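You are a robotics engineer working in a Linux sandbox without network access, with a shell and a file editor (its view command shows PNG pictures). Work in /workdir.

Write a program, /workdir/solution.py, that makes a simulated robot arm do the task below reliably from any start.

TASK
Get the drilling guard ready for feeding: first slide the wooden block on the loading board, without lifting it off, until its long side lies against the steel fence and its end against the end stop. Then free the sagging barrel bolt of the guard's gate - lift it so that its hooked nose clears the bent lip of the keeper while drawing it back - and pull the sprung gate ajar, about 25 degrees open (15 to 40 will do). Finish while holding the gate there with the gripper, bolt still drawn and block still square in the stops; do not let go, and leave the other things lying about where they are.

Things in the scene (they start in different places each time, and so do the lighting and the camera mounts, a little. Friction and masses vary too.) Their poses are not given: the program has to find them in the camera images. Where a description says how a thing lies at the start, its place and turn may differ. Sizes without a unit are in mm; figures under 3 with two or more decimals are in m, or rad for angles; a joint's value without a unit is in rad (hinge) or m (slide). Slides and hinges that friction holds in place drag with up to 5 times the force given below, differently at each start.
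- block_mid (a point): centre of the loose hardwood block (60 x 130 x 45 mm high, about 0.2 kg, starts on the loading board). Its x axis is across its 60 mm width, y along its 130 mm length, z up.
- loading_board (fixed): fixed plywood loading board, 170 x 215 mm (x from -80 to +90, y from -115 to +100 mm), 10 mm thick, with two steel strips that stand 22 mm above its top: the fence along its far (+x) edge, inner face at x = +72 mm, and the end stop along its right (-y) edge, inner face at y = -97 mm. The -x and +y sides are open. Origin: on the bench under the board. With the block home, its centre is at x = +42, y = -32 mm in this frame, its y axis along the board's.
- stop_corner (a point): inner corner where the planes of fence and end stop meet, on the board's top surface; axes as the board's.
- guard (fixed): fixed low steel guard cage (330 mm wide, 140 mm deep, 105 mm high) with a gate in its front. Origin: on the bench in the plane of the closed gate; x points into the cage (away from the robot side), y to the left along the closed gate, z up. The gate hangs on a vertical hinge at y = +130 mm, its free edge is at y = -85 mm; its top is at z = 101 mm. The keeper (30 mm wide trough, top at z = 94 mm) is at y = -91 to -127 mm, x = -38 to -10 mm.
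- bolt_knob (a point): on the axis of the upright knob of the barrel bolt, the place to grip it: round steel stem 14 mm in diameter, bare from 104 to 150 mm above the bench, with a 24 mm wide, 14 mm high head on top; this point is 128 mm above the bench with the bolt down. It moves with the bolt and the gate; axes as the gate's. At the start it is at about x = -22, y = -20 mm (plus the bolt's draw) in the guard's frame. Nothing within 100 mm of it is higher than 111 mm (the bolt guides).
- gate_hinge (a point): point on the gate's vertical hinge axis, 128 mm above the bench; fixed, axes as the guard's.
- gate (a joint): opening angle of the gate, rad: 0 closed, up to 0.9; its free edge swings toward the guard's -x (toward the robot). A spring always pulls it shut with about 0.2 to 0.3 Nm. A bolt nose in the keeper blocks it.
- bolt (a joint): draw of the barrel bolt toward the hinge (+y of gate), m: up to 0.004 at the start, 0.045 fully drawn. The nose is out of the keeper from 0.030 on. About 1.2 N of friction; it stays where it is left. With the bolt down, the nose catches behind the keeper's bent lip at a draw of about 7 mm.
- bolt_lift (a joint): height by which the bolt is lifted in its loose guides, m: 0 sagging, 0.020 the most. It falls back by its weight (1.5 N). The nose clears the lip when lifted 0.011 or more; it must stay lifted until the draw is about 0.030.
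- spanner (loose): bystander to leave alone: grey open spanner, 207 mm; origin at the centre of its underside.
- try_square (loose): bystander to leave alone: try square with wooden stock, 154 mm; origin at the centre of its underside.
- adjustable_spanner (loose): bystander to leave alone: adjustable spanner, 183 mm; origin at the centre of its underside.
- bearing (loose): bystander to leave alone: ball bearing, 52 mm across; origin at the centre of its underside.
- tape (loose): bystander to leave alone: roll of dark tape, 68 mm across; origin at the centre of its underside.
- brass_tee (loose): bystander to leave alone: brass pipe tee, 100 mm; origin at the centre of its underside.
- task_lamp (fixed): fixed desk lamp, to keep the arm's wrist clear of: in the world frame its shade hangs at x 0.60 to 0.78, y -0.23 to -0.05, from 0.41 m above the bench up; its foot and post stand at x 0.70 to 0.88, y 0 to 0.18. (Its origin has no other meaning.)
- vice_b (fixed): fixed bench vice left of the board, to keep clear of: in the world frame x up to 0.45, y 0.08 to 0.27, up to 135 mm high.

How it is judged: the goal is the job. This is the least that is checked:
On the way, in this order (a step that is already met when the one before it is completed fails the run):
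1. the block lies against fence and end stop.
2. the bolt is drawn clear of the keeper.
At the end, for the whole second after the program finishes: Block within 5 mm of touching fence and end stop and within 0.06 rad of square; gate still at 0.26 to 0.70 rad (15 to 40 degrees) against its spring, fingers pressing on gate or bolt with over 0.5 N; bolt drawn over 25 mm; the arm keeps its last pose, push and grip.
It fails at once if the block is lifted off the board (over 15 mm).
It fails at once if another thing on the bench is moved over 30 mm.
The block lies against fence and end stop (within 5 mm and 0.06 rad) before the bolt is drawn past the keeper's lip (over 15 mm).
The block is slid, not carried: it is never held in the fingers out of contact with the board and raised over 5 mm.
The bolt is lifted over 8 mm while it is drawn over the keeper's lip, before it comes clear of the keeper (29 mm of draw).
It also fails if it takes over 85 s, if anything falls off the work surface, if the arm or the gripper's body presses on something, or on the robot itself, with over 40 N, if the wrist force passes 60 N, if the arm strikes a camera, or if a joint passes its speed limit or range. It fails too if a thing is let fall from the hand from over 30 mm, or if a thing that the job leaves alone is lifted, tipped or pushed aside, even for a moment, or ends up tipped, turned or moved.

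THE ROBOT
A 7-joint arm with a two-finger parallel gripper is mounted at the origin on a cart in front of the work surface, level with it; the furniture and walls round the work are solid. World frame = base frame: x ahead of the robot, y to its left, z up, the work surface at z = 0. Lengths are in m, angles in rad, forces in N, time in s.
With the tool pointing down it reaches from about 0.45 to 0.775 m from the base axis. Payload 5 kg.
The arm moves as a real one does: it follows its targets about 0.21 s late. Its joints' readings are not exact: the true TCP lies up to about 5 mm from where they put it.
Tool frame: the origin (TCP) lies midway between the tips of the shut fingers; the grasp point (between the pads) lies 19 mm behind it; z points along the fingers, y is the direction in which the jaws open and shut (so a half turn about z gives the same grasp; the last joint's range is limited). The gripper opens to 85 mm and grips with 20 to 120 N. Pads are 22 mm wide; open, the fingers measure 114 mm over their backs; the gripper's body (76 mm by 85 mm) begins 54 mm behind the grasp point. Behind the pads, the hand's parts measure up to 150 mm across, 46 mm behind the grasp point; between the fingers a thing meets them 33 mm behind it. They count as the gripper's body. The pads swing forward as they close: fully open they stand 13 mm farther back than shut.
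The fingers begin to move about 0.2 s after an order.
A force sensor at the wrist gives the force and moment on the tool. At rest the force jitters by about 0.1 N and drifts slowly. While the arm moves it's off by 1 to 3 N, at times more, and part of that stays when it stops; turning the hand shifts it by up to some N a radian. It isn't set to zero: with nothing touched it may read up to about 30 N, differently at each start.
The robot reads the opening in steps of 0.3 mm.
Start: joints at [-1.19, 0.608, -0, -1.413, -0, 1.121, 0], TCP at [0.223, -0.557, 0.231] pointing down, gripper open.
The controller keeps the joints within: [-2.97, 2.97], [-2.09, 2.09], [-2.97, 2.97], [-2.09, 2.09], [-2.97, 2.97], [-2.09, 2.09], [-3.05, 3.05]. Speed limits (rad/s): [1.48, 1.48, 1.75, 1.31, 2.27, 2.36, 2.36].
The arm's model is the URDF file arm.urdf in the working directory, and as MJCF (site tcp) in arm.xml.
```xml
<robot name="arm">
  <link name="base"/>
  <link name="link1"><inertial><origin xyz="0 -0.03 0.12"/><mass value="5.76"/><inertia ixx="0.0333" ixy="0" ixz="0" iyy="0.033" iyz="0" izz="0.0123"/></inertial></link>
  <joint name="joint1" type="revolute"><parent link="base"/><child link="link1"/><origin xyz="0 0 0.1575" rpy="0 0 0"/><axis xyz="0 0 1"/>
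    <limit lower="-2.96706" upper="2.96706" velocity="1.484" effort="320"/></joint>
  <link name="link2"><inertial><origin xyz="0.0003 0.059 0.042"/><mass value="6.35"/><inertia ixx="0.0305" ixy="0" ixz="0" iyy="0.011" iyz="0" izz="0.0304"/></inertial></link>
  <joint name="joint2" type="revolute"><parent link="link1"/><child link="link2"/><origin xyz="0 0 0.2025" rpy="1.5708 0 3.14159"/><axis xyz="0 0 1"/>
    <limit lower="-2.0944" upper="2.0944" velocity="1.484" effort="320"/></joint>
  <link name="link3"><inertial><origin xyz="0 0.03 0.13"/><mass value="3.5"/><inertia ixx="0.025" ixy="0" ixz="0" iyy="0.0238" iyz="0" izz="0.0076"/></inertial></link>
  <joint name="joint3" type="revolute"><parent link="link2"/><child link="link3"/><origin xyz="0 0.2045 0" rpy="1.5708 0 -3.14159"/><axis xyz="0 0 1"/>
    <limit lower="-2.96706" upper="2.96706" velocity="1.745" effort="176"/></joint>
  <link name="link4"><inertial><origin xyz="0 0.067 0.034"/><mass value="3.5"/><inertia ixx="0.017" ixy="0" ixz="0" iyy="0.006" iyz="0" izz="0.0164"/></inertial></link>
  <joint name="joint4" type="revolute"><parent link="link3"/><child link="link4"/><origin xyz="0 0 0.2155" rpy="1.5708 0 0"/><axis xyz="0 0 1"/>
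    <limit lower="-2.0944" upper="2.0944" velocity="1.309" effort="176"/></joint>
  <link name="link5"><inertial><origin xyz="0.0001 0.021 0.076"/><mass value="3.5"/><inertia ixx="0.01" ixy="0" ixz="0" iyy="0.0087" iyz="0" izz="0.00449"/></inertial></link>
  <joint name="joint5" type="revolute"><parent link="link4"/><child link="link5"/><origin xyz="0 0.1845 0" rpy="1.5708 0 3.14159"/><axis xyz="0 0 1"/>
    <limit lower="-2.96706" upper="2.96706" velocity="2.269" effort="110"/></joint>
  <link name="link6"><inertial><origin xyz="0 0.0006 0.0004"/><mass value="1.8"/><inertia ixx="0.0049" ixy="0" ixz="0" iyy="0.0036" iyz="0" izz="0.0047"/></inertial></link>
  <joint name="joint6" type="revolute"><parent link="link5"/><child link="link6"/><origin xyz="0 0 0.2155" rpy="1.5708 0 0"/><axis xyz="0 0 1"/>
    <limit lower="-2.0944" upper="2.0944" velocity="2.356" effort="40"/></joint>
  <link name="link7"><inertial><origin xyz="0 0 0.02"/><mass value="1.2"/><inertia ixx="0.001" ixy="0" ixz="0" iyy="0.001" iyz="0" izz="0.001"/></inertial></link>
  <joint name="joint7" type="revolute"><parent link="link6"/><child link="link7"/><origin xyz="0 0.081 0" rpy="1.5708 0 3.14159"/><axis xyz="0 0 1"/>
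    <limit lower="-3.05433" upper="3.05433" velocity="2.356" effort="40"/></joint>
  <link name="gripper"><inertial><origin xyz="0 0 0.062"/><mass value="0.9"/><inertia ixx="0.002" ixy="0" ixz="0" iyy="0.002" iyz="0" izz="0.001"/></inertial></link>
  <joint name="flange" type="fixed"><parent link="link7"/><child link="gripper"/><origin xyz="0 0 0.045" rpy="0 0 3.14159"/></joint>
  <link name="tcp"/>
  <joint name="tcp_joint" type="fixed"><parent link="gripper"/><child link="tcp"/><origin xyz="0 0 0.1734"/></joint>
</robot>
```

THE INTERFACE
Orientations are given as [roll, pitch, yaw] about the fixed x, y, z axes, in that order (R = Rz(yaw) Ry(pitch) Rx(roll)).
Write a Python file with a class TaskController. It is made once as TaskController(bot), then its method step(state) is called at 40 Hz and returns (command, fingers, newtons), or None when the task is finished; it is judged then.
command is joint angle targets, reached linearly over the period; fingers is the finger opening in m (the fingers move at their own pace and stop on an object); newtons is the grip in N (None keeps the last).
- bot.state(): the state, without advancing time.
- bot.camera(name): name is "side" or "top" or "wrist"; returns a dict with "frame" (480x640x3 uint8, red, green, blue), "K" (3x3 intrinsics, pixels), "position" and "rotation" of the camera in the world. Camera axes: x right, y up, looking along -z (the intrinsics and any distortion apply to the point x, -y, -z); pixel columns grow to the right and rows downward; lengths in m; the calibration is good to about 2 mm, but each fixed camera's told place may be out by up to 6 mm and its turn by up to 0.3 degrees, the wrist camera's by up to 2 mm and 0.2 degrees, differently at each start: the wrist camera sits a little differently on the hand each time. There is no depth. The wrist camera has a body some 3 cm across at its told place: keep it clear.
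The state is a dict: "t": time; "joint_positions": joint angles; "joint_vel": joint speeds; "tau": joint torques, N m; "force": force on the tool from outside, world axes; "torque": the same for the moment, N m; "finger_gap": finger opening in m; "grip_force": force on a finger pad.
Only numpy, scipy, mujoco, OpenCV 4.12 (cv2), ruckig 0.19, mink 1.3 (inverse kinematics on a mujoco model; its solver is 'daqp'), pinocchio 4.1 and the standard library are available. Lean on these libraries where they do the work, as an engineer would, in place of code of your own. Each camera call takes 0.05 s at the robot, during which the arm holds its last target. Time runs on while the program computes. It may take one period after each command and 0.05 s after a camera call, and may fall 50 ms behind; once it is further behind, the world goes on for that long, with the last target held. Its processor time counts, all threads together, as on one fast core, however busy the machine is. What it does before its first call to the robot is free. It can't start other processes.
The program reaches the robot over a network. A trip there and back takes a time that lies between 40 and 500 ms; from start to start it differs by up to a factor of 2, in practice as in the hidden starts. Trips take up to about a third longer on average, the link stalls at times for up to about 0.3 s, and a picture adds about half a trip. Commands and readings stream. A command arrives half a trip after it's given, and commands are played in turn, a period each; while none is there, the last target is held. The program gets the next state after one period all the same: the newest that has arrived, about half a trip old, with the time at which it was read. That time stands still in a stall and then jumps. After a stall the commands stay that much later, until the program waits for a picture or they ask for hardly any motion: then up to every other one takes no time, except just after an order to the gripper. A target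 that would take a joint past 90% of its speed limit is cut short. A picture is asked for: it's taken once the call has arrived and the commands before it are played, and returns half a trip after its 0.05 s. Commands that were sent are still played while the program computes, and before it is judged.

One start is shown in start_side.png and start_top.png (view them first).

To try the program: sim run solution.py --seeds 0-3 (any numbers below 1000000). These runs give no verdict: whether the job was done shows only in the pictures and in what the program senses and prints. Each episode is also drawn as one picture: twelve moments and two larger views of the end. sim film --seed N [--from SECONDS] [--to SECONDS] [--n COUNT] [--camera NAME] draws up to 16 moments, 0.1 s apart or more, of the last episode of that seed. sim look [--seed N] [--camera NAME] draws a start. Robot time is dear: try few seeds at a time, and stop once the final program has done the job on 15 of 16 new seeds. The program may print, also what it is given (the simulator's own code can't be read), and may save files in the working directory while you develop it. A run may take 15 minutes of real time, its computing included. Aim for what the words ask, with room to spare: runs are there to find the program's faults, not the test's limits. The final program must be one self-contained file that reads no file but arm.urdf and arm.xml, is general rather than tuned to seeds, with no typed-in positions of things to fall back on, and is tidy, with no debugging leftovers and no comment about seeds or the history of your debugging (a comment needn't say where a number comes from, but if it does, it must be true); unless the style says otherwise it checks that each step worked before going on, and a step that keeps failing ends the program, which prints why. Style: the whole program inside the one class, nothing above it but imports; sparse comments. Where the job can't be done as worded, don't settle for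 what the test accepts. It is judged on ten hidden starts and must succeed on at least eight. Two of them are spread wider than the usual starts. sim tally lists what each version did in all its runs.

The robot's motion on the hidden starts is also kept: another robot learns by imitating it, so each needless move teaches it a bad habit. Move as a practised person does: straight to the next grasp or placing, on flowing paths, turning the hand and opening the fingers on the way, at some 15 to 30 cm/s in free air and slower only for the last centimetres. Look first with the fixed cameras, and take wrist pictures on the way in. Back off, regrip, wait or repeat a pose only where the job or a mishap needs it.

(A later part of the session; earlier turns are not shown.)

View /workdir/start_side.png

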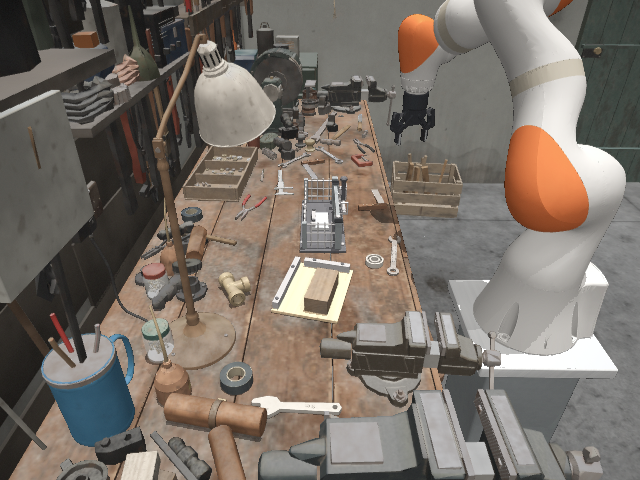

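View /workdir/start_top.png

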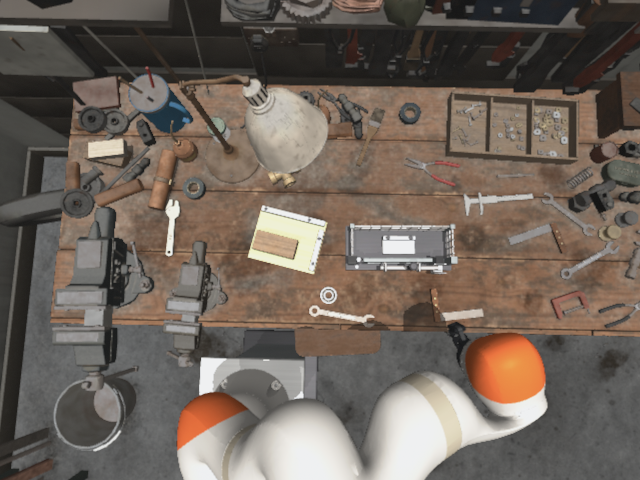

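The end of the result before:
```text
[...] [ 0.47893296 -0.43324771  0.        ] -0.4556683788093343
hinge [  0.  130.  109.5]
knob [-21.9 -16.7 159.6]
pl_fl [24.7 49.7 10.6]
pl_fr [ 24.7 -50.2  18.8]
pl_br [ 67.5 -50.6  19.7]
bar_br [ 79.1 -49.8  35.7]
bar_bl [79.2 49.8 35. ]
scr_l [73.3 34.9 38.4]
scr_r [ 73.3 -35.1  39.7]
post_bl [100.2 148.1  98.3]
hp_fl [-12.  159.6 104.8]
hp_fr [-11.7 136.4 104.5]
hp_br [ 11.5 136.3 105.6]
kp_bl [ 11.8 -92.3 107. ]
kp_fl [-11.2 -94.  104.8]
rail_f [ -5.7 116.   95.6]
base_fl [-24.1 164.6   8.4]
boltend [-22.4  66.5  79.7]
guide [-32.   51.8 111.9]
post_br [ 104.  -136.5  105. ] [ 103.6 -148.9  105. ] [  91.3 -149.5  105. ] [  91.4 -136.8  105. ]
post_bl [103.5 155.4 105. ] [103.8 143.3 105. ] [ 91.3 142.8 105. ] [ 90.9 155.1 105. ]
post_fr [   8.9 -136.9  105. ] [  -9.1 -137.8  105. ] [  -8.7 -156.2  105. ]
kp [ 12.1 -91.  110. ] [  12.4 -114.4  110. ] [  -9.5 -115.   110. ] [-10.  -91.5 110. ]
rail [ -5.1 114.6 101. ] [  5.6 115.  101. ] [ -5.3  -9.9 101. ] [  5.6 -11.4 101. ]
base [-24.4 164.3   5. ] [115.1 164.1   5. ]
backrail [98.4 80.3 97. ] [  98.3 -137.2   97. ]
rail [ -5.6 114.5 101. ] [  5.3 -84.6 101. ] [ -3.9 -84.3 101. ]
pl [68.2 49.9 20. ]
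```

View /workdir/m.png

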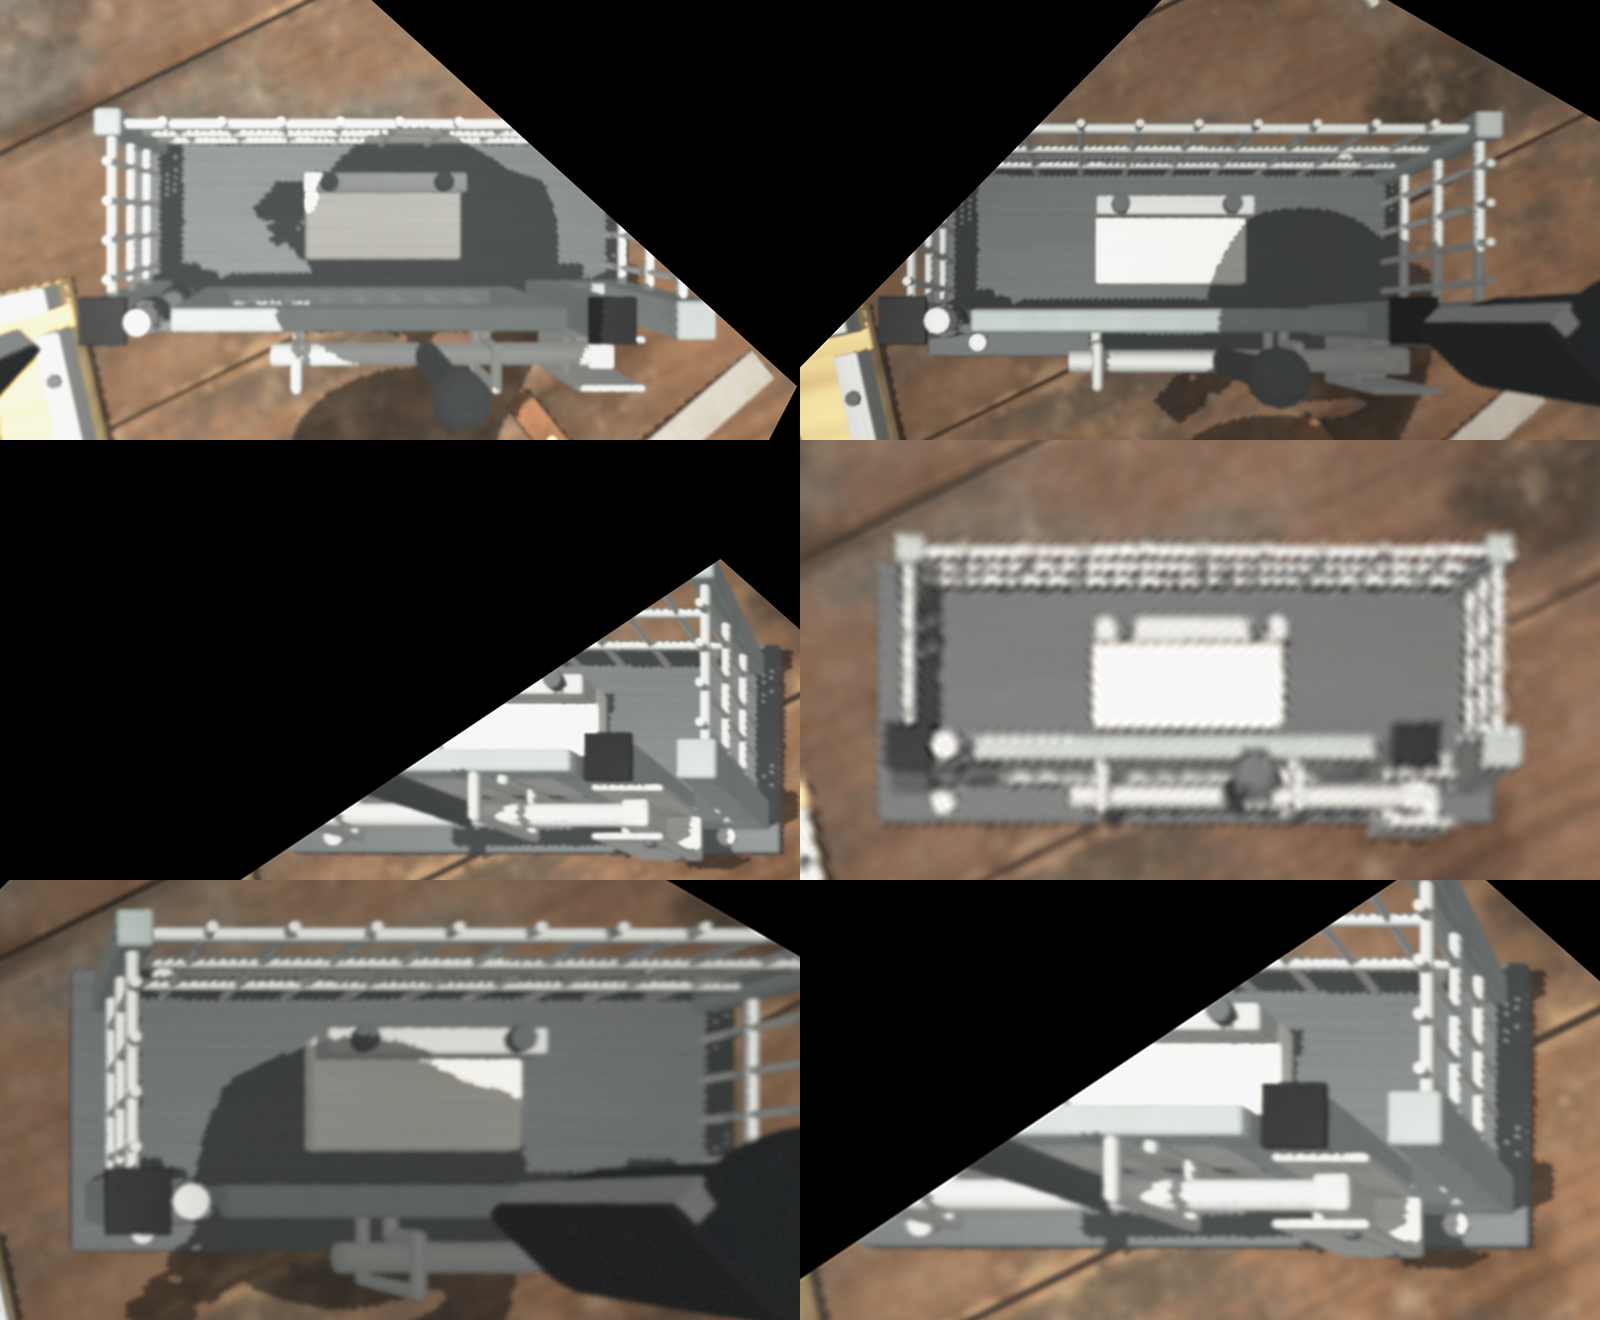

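```bash
cd /workdir/dev; cat > d.py <<'E'
from u import *
D=pickle.load(open('../data/w0.pkl','rb'))
def feat(f):
    l=np.log(f.astype('f4')+10);return np.hstack([np.clip((l[...,2]-3.5)*120,0,255),np.clip((l[...,1]-l[...,0])*600+220,0,255)]).astype('u1')
cv2.imwrite('../m.png',np.vstack([feat(D[i]['frame']) for i in (3,6,0)]))
ims=[rect(D[i],(.52,-.13,-.25),z,(-.12,.12),(-.14,.14),.0005) for z in (.01,.032) for i in (3,7,0)]
cv2.imwrite('../m2.png',np.vstack([np.hstack(ims[:3]),np.hstack(ims[3:])])[...,::-1])
E
python3 d.py
```

View /workdir/m.png

View /workdir/m2.png

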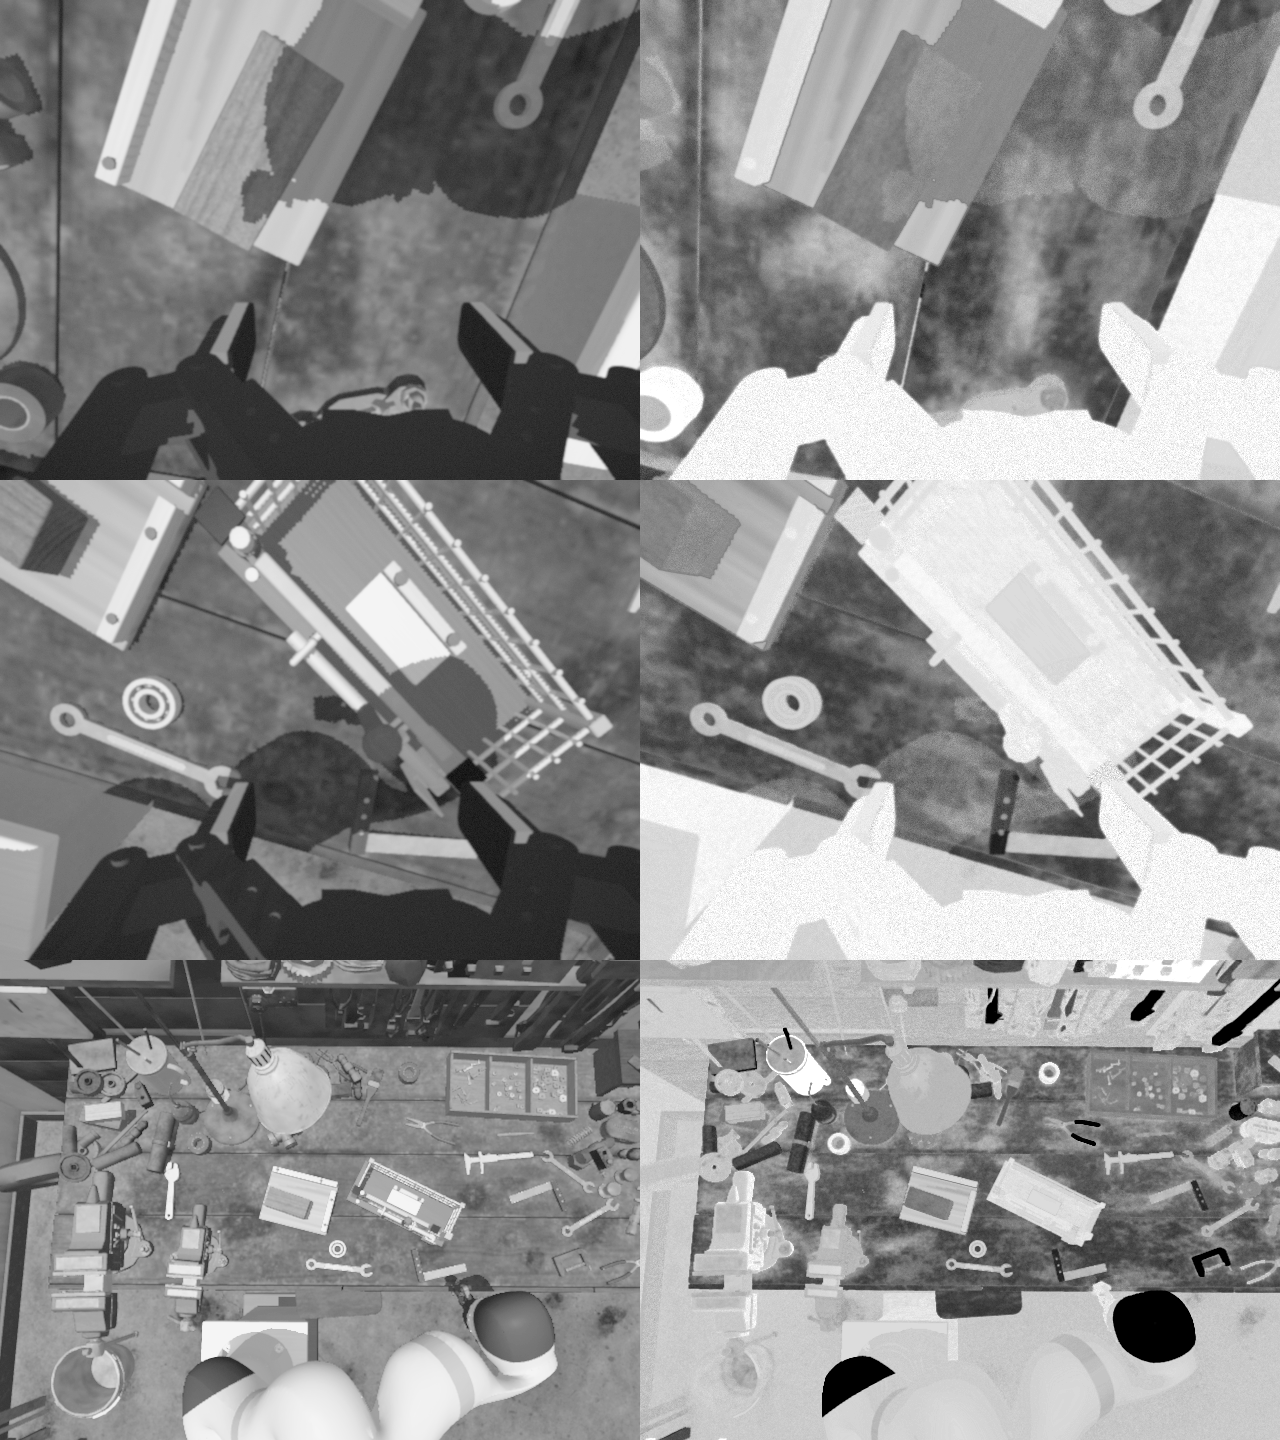

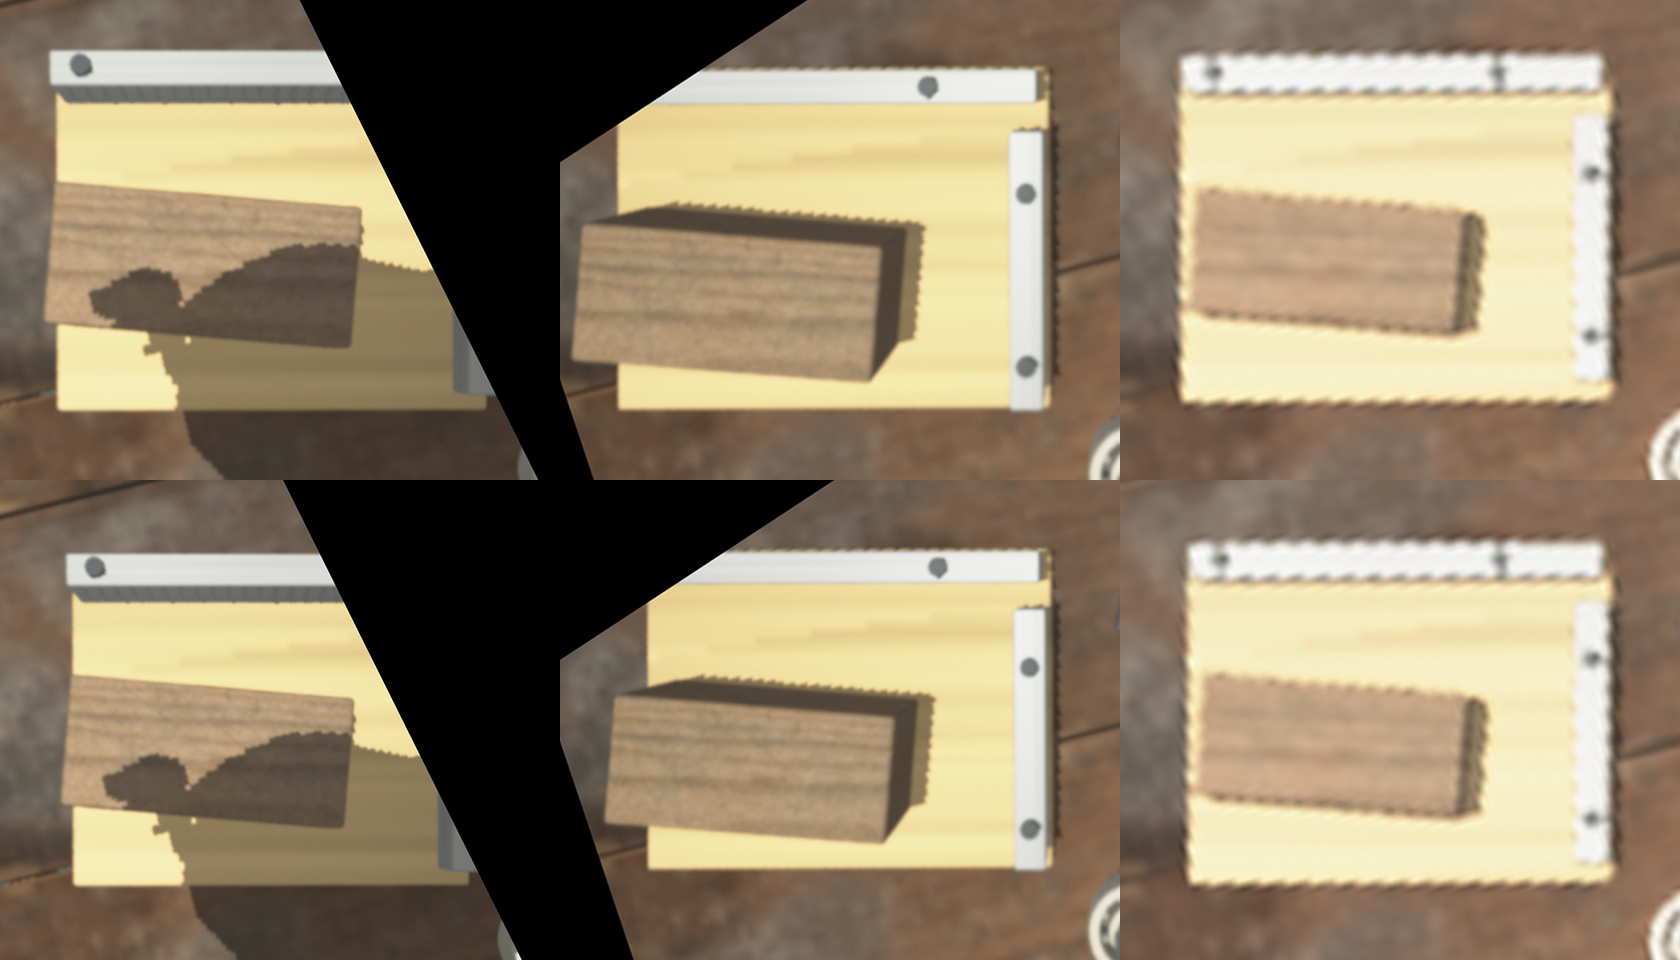

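```bash
cd /workdir; cat > solution.py <<'E'
import itertools

import cv2
import mink
import mujoco
import numpy as np
import ruckig
from scipy.interpolate import BPoly
from scipy.optimize import least_squares
from scipy.spatial.transform import Rotation


class TaskController:
    """Slides the block into the stops, then lifts and draws the bolt and holds the gate ajar.

    A thing's pose is [x, y, z, yaw]. A hand pose adds the tilt about the jaws' axis and the
    lean of the wrist back toward the robot. The camera is on the hand's +x side.
    """

    class Failure(Exception):
        pass

    DT = 0.025
    BRIGHT, GREY, YELLOW = range(3)
    OPEN, KNOB_OPEN = 0.085, 0.056
    BOARD_TOP, STRIP_TOP, BLOCK_TOP = 0.010, 0.032, 0.055
    HOME = np.array([0.042, -0.032, 0.0, 0.0])
    HINGE = np.array([0.0, 0.130, 0.0, 0.0])
    KNOB = np.array([-0.022, -0.020, 0.0, 0.0])
    KNOB_GRIP_Z, LIFT, DRAW, AJAR = 0.140, 0.0155, 0.038, np.radians(25)
    FIXTURES = np.array([[[0.60, -0.23, 0.41], [0.78, -0.05, 1.0]],     # lamp shade
                         [[0.70, 0.00, 0.00], [0.88, 0.18, 1.0]],       # lamp post
                         [[0.00, 0.08, 0.00], [0.45, 0.27, 0.135]]])    # vice
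    # Spheres (x, y, z, radius) round the hand and wrist, in the tool frame.
    HAND = np.array([[0, 0.045, -0.02, 0.015], [0, -0.045, -0.02, 0.015],
                     [0, 0.052, -0.065, 0.025], [0, -0.052, -0.065, 0.025],
                     [0, 0, -0.105, 0.048], [0.071, -0.016, -0.142, 0.025],
                     [0, 0, -0.21, 0.06], [0, 0, -0.2994, 0.085]])

    def __init__(self, bot):
        self.bot = bot
        model = mujoco.MjModel.from_xml_path("arm.xml")
        self.arm = mink.Configuration(model)
        self.sensed = mink.Configuration(model)
        self.tcp_task = mink.FrameTask("tcp", "site", 1.0, 0.5)
        self.elbow_task = mink.PostureTask(model, cost=[0, 0, 0.01, 0, 0, 0, 0])
        self.elbow_task.set_target(np.zeros(7))
        self.limits = [mink.ConfigurationLimit(model)]
        self.state = bot.state()
        self.arm.update(self.state["joint_positions"])
        tcp = self.arm.get_transform_frame_to_world("tcp", "site")
        self.pose = np.r_[tcp.translation(), tcp.rotation().compute_yaw_radians(), 0, 0]
        self.fingers, self.newtons = self.OPEN, 20.0
        self.forces = [self.state["force"]]
        self.script = self.job()

    def step(self, state):
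        self.state = state
        self.forces = self.forces[-3:] + [state["force"]]
        try:
            self.pose = next(self.script)
        except StopIteration:
            return None
        except self.Failure as why:
            print("Giving up:", why)
            return None
        self.tcp_task.set_target(mink.SE3.from_rotation_and_translation(
            mink.SO3.from_matrix(self.attitude(self.pose).as_matrix()), self.pose[:3]))
        for _ in range(2):
            change = mink.solve_ik(self.arm, [self.tcp_task, self.elbow_task], 1.0, "daqp",
                                   damping=1e-6, limits=self.limits)
            self.arm.integrate_inplace(change, 1.0)
        return self.arm.q.copy(), self.fingers, self.newtons

    # JOB

    # ---------------------------------------------------------------- geometry

    @staticmethod
    def turn(v, yaw):
        v = np.array(v, float)
        c, s = np.cos(yaw), np.sin(yaw)
        v[..., :2] = v[..., :2] @ np.array([[c, s], [-s, c]])
        return v

    def place(self, frame, local):
        return frame + self.turn(local, frame[3])

    def relative(self, frame, pose):
        return self.turn(pose - frame, -frame[3])

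    @staticmethod
    def attitude(pose):
        yaw, tilt, lean = np.asarray(pose)[..., 3:].T
        return (Rotation.from_euler("YZY", np.stack([-lean, yaw, -tilt], -1))
                * Rotation.from_euler("x", np.pi))

    # ---------------------------------------------------------------- vision

    def picture(self, name):
        shot = self.bot.camera(name)
        r, g, b = cv2.split(np.log(shot["frame"].astype(np.float32) + 10))
        axes = Rotation.from_euler("xyz", shot["rotation"]).as_matrix() * [1, -1, -1]
        clear = np.ones(r.shape, bool)
        if name == "wrist":
            # The fingers fill the bottom of the frame, except for the gap between them.
            clear[282:] = False
            if self.state["finger_gap"] > 0.08:
                clear[:395, 275:445] = True
        return {"eye": np.asarray(shot["position"]), "lens": shot["K"] @ axes.T, "clear": clear,
                "layers": cv2.merge([b, 3 * (g - r), 2.5 * (2 * g - r - b)])}

    def project(self, pic, pose, points):
        p = (self.turn(points, pose[3]) + pose[:3] - pic["eye"]) @ pic["lens"].T
        return p[:, :2] / p[:, 2:]

    @staticmethod
    def edge(a, b, z, layer, sign):
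        """Rows (x, y, z, outward normal, layer, sign) along a-b, in mm; the inside is on its left."""
        a, b = np.array(a, float), np.array(b, float)
        length = np.linalg.norm(b - a)
        count = max(3, int(length / 7))
        at = a + np.outer((np.arange(count) + 1) / (count + 1), b - a)
        rest = [z, (b - a)[1] / length, (a - b)[0] / length, 0, layer, sign]
        return np.c_[at / 1000, np.tile(rest, (count, 1))]

    def face(self, x0, x1, y0, y1, z, layer, sign, sides="FRBL", eye=None, foot=None):
        """Edges of a box's top; given the eye, the box's outline down to the height foot."""
        ends = {"F": ((x0, y1), (x0, y0)), "R": ((x0, y0), (x1, y0)),
                "B": ((x1, y0), (x1, y1)), "L": ((x1, y1), (x0, y1))}
        edges = [self.edge(*ends[side], z, layer, sign) for side in sides]
        for e in edges:
            if eye is not None and (eye - e[0, :3]) @ e[0, 3:6] > 0:
                e[:, 2] = foot
        return np.vstack(edges)

    @staticmethod
    def disc(x, y, z, radius, layer, sign, angles=np.arange(0, 360, 30)):
        out = np.c_[np.cos(np.radians(angles)), np.sin(np.radians(angles)), 0 * angles]
        return np.c_[[x / 1000, y / 1000, z] + radius / 1000 * out, out,
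                     np.tile([layer, sign], (len(out), 1))]

    def board_edges(self, eye):
        return np.vstack([
            self.face(-80, 90, -115, 100, self.BOARD_TOP, self.YELLOW, 1, "FL", eye, 0.0),
            self.face(72, 88, -108, 96, self.STRIP_TOP, self.BRIGHT, 1, "FB"),
            self.face(-70, 58, -113, -97, self.STRIP_TOP, self.BRIGHT, 1, "RL")])

    def block_edges(self, eye):
        return self.face(-30, 30, -65, 65, self.BLOCK_TOP, self.YELLOW, -1, "FRBL", eye, self.BOARD_TOP)

    def seated_block_edges(self, eye):
        return self.face(-30, 30, -65, 65, self.BLOCK_TOP, self.GREY, -1, "FRB", eye, self.STRIP_TOP)

    def guard_edges(self, eye):
        return np.vstack([
            self.face(-25, 115, -165, 165, 0.008, self.GREY, 1, "FL", eye, 0.0)[::2],
            self.face(25, 68, -50, 50, 0.020, self.BRIGHT, 1, "FRL"),       # work plate
            self.face(68, 80, -50, 50, 0.035, self.BRIGHT, 1, "RBL"),       # its back bar
            self.face(-5.5, 5.5, -85, 115, 0.101, self.BRIGHT, 1, "FB"),    # gate rail
            self.face(-12, 12, 136, 160, 0.105, self.BRIGHT, -1),           # hinge post
            self.face(-12, 12, -116, -92, 0.105, self.BRIGHT, -1),          # keeper post
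            self.face(-9, 9, -157, -139, 0.105, self.BRIGHT, 1),            # corner posts
            self.face(93.5, 106.5, 141.5, 154.5, 0.100, self.BRIGHT, 1),
            self.face(93.5, 106.5, -154.5, -141.5, 0.100, self.BRIGHT, 1),
            self.face(97, 103, -140, 140, 0.094, self.GREY, 1, "B")[::2],   # back rail
            self.disc(0, 130, 0.110, 7, self.BRIGHT, 1)])                   # hinge pin

    def knob_edges(self, eye):
        return self.disc(0, 0, 0.164, 12, self.GREY, 1, np.arange(90, 271, 10))

    def lay(self, pic, pose, shape):
        """The shape's visible edge points, with their pixels and outward directions in the picture."""
        edges = shape(self.turn(pic["eye"] - pose[:3], -pose[3]))
        at = self.project(pic, pose, edges[:, :3])
        along = self.project(pic, pose, edges[:, :3] + self.turn(edges[:, 3:6], np.pi / 2) / 1000) - at
        out = along[:, ::-1] * [-1, 1] / np.linalg.norm(along, axis=1, keepdims=True)
        col, row = np.clip(at, 0, [639, 479]).astype(int).T
        seen = np.all((at > 4) & (at < [635, 475]), axis=1) & pic["clear"][row, col]
        return edges[seen], at[seen], out[seen]

    @staticmethod
    def contrast(layers, edges, at, out, reach):
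        """Signed step across each edge point, at every one of its trial pixels."""
        steps = np.zeros(at.shape[:2], np.float32)
        at, out = at.astype(np.float32), (reach * out[:, None]).astype(np.float32)
        for k, layer in enumerate(layers):
            rows = edges[:, 6] == k
            if rows.any():
                inner, outer = (cv2.remap(layer, at[rows] + side * out[rows], None, cv2.INTER_LINEAR,
                                          borderMode=cv2.BORDER_REPLICATE) for side in (-1, 1))
                steps[rows] = inner - outer
        return steps * edges[:, 7:].astype(np.float32)

    def search(self, pic, shape, guess, span, pitch, blur, stride=1):
        """Best pose on a grid of +-span (x, y, yaw) about the guess."""
        layers = cv2.split(cv2.GaussianBlur(pic["layers"], (0, 0), blur))
        xs, ys, yaws = (np.arange(-int(s / p), int(s / p) + 1) * p
                        for s, p in zip(span, (pitch, pitch, pitch / 0.1)))
        shifts = self.turn(list(itertools.product(xs, ys, [0])), guess[3])
        moved = (shifts @ pic["lens"].T).astype(np.float32)
        best, top = guess, -np.inf
        for yaw in yaws:
            pose = guess + [0, 0, 0, yaw]
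            edges, _, out = (a[::stride] for a in self.lay(pic, pose, shape))
            if len(edges) < 8:
                continue
            p = (self.turn(edges[:, :3], pose[3]) + pose[:3] - pic["eye"]) @ pic["lens"].T
            u, v, w = (p[:, k, None].astype(np.float32) + moved[:, k] for k in range(3))
            steps = self.contrast(layers, edges, cv2.merge([u / w, v / w]), out, 1.2 * blur)
            score = np.clip(steps, -0.25, 0.25).mean(axis=0)
            if score.max() > top:
                best, top = pose + np.r_[shifts[score.argmax()], 0], score.max()
        return best

    def refine(self, pic, shape, pose, slack):
        """Fit the edges to a fraction of a pixel; returns the pose and the share of edges found."""
        layers = cv2.split(cv2.GaussianBlur(pic["layers"], (0, 0), 0.7))
        start, share = pose, 0.0
        for window in (4.0, 2.5):
            edges, at, out = self.lay(pic, pose, shape)
            if len(edges) < 8:
                return pose, 0.0
            offsets = np.arange(-window, window + 0.1, 0.25)
            steps = self.contrast(layers, edges, at[:, None] + offsets[:, None] * out[:, None], out, 1.0)
            peak = steps.argmax(axis=1)
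            found = (steps.max(axis=1) > 0.08) & (peak > 0) & (peak < len(offsets) - 1)
            target = at + offsets[peak, None] * out

            def misfit(p):
                miss = ((self.project(pic, p, edges[:, :3]) - target) * out).sum(axis=1)
                return np.r_[miss[found], 0.5 * (p - start) / slack]

            fit = least_squares(misfit, pose, loss="cauchy", f_scale=0.6, x_scale=slack, max_nfev=12)
            pose, share = fit.x, np.sum(np.abs(fit.fun[:-4]) < 1.2) / len(edges)
        return pose, share

    def survey(self):
        """Rough poses of board, block and guard from the top camera."""
        pic = self.picture("top")
        slack = np.array([0.01, 0.01, 1e-5, 0.1])
        in_reach = np.array([0.55, -0.22, 0.0, 0.0])
        poses = []
        for shape in (self.board_edges, self.guard_edges):
            pose = self.search(pic, shape, in_reach, (0.19, 0.42, 0.9), 0.008, 1.8, stride=3)
            pose = self.search(pic, shape, pose, (0.02, 0.02, 0.1), 0.002, 0.8)
            poses.append(self.refine(pic, shape, pose, slack))
        on_board = self.place(poses[0][0], [-0.005, 0.01, 0, 0])
        pose = self.search(pic, self.block_edges, on_board, (0.06, 0.07, 0.9), 0.004, 1.0)
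        poses.append(self.refine(pic, self.block_edges, pose, slack))
        return poses
E
cat > dev/t1.py <<'E'
from u import *
import sys,time;sys.path.insert(0,'.')
from solution import TaskController as T
class Bot:
    def camera(s,n):return s.c
t=T.__new__(T);t.bot=Bot();t.state={'finger_gap':.085}
def draw(t,c,items,s=2):
    t.bot.c=c;pic=t.picture('top');f=cv2.resize(c['frame'][...,::-1],None,fx=s,fy=s,interpolation=cv2.INTER_CUBIC)
    for pose,shape in items:
        for u in t.lay(pic,pose,shape)[1]:cv2.circle(f,tuple(np.round((u+.5)*s-.5).astype(int)),1,(0,0,255),-1)
    return f
if __name__=='__main__':
  cams=pickle.load(open('data/tops.pkl','rb'));ims=[];A=[]
  for i,c in enumerate(cams):
    t.bot.c=c;t0=time.process_time();r=t.survey();dt=time.process_time()-t0
    A.append(np.r_[r[0][0],r[1][0],t.relative(r[0][0],r[2][0]),t.place(r[0][0],t.HOME),[x[1] for x in r],dt])
    ims.append(draw(t,c,zip([x[0] for x in r],(t.board_edges,t.guard_edges,t.block_edges)))[320:660,400:1000])
  A=np.array(A);np.set_printoptions(precision=3,suppress=True,linewidth=200);print(A.min(0),A.max(0),np.median(A,0),sep='\n');np.save('data/poses.npy',A)
  o=np.unique(np.r_[np.argsort(A[:,16])[:4],np.argsort(A[:,17])[:4],np.argsort(A[:,18])[:4]]);print(o,A[o,16:19]);print(A[A[:,12]>.57][:,12:14])
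  o=np.resize(o,12);cv2.imwrite('m.png',np.vstack([np.hstack([ims[j] for j in o[k:k+3]]) for k in range(0,12,3)]))
E
python3 dev/t1.py
```

View /workdir/m.png

```text
[ 0.414 -0.114 -0.    -0.245  0.4   -0.468 -0.    -0.614 -0.038 -0.018 -0.    -0.4    0.452 -0.155 -0.    -0.245  0.872  0.829  0.5    0.571]
[ 0.567  0.084  0.     0.246  0.588 -0.324  0.     0.352  0.021  0.026  0.     0.604  0.604  0.043  0.     0.246  1.     0.978  1.     0.674]
[ 0.499 -0.043  0.    -0.033  0.492 -0.414 -0.    -0.184 -0.007  0.004 -0.    -0.009  0.541 -0.075  0.    -0.033  0.98   0.921  0.942  0.622]
[16 17 22 24 29 48 54 65 73 78 79] [[0.98  0.882 1.   ]
 [0.993 0.925 0.654]
 [0.986 0.925 0.654]
 [0.98  0.873 0.769]
 [0.912 0.912 0.808]
 [0.98  0.925 0.692]
 [1.    0.873 1.   ]
 [0.919 0.93  1.   ]
 [0.993 0.829 1.   ]
 [0.912 0.908 0.5  ]
 [0.872 0.921 1.   ]]
[[ 0.582 -0.032]
 [ 0.577 -0.127]
 [ 0.588 -0.086]
 [ 0.588 -0.111]
 [ 0.593 -0.103]
 [ 0.575 -0.113]
 [ 0.591 -0.088]
 [ 0.58  -0.121]
 [ 0.575 -0.012]
 [ 0.581 -0.011]
 [ 0.59   0.043]
 [ 0.588  0.02 ]
 [ 0.576 -0.014]
 [ 0.59   0.004]
 [ 0.585 -0.112]
 [ 0.604  0.02 ]
 [ 0.584 -0.068]
 [ 0.58  -0.024]
 [ 0.579  0.01 ]]
```

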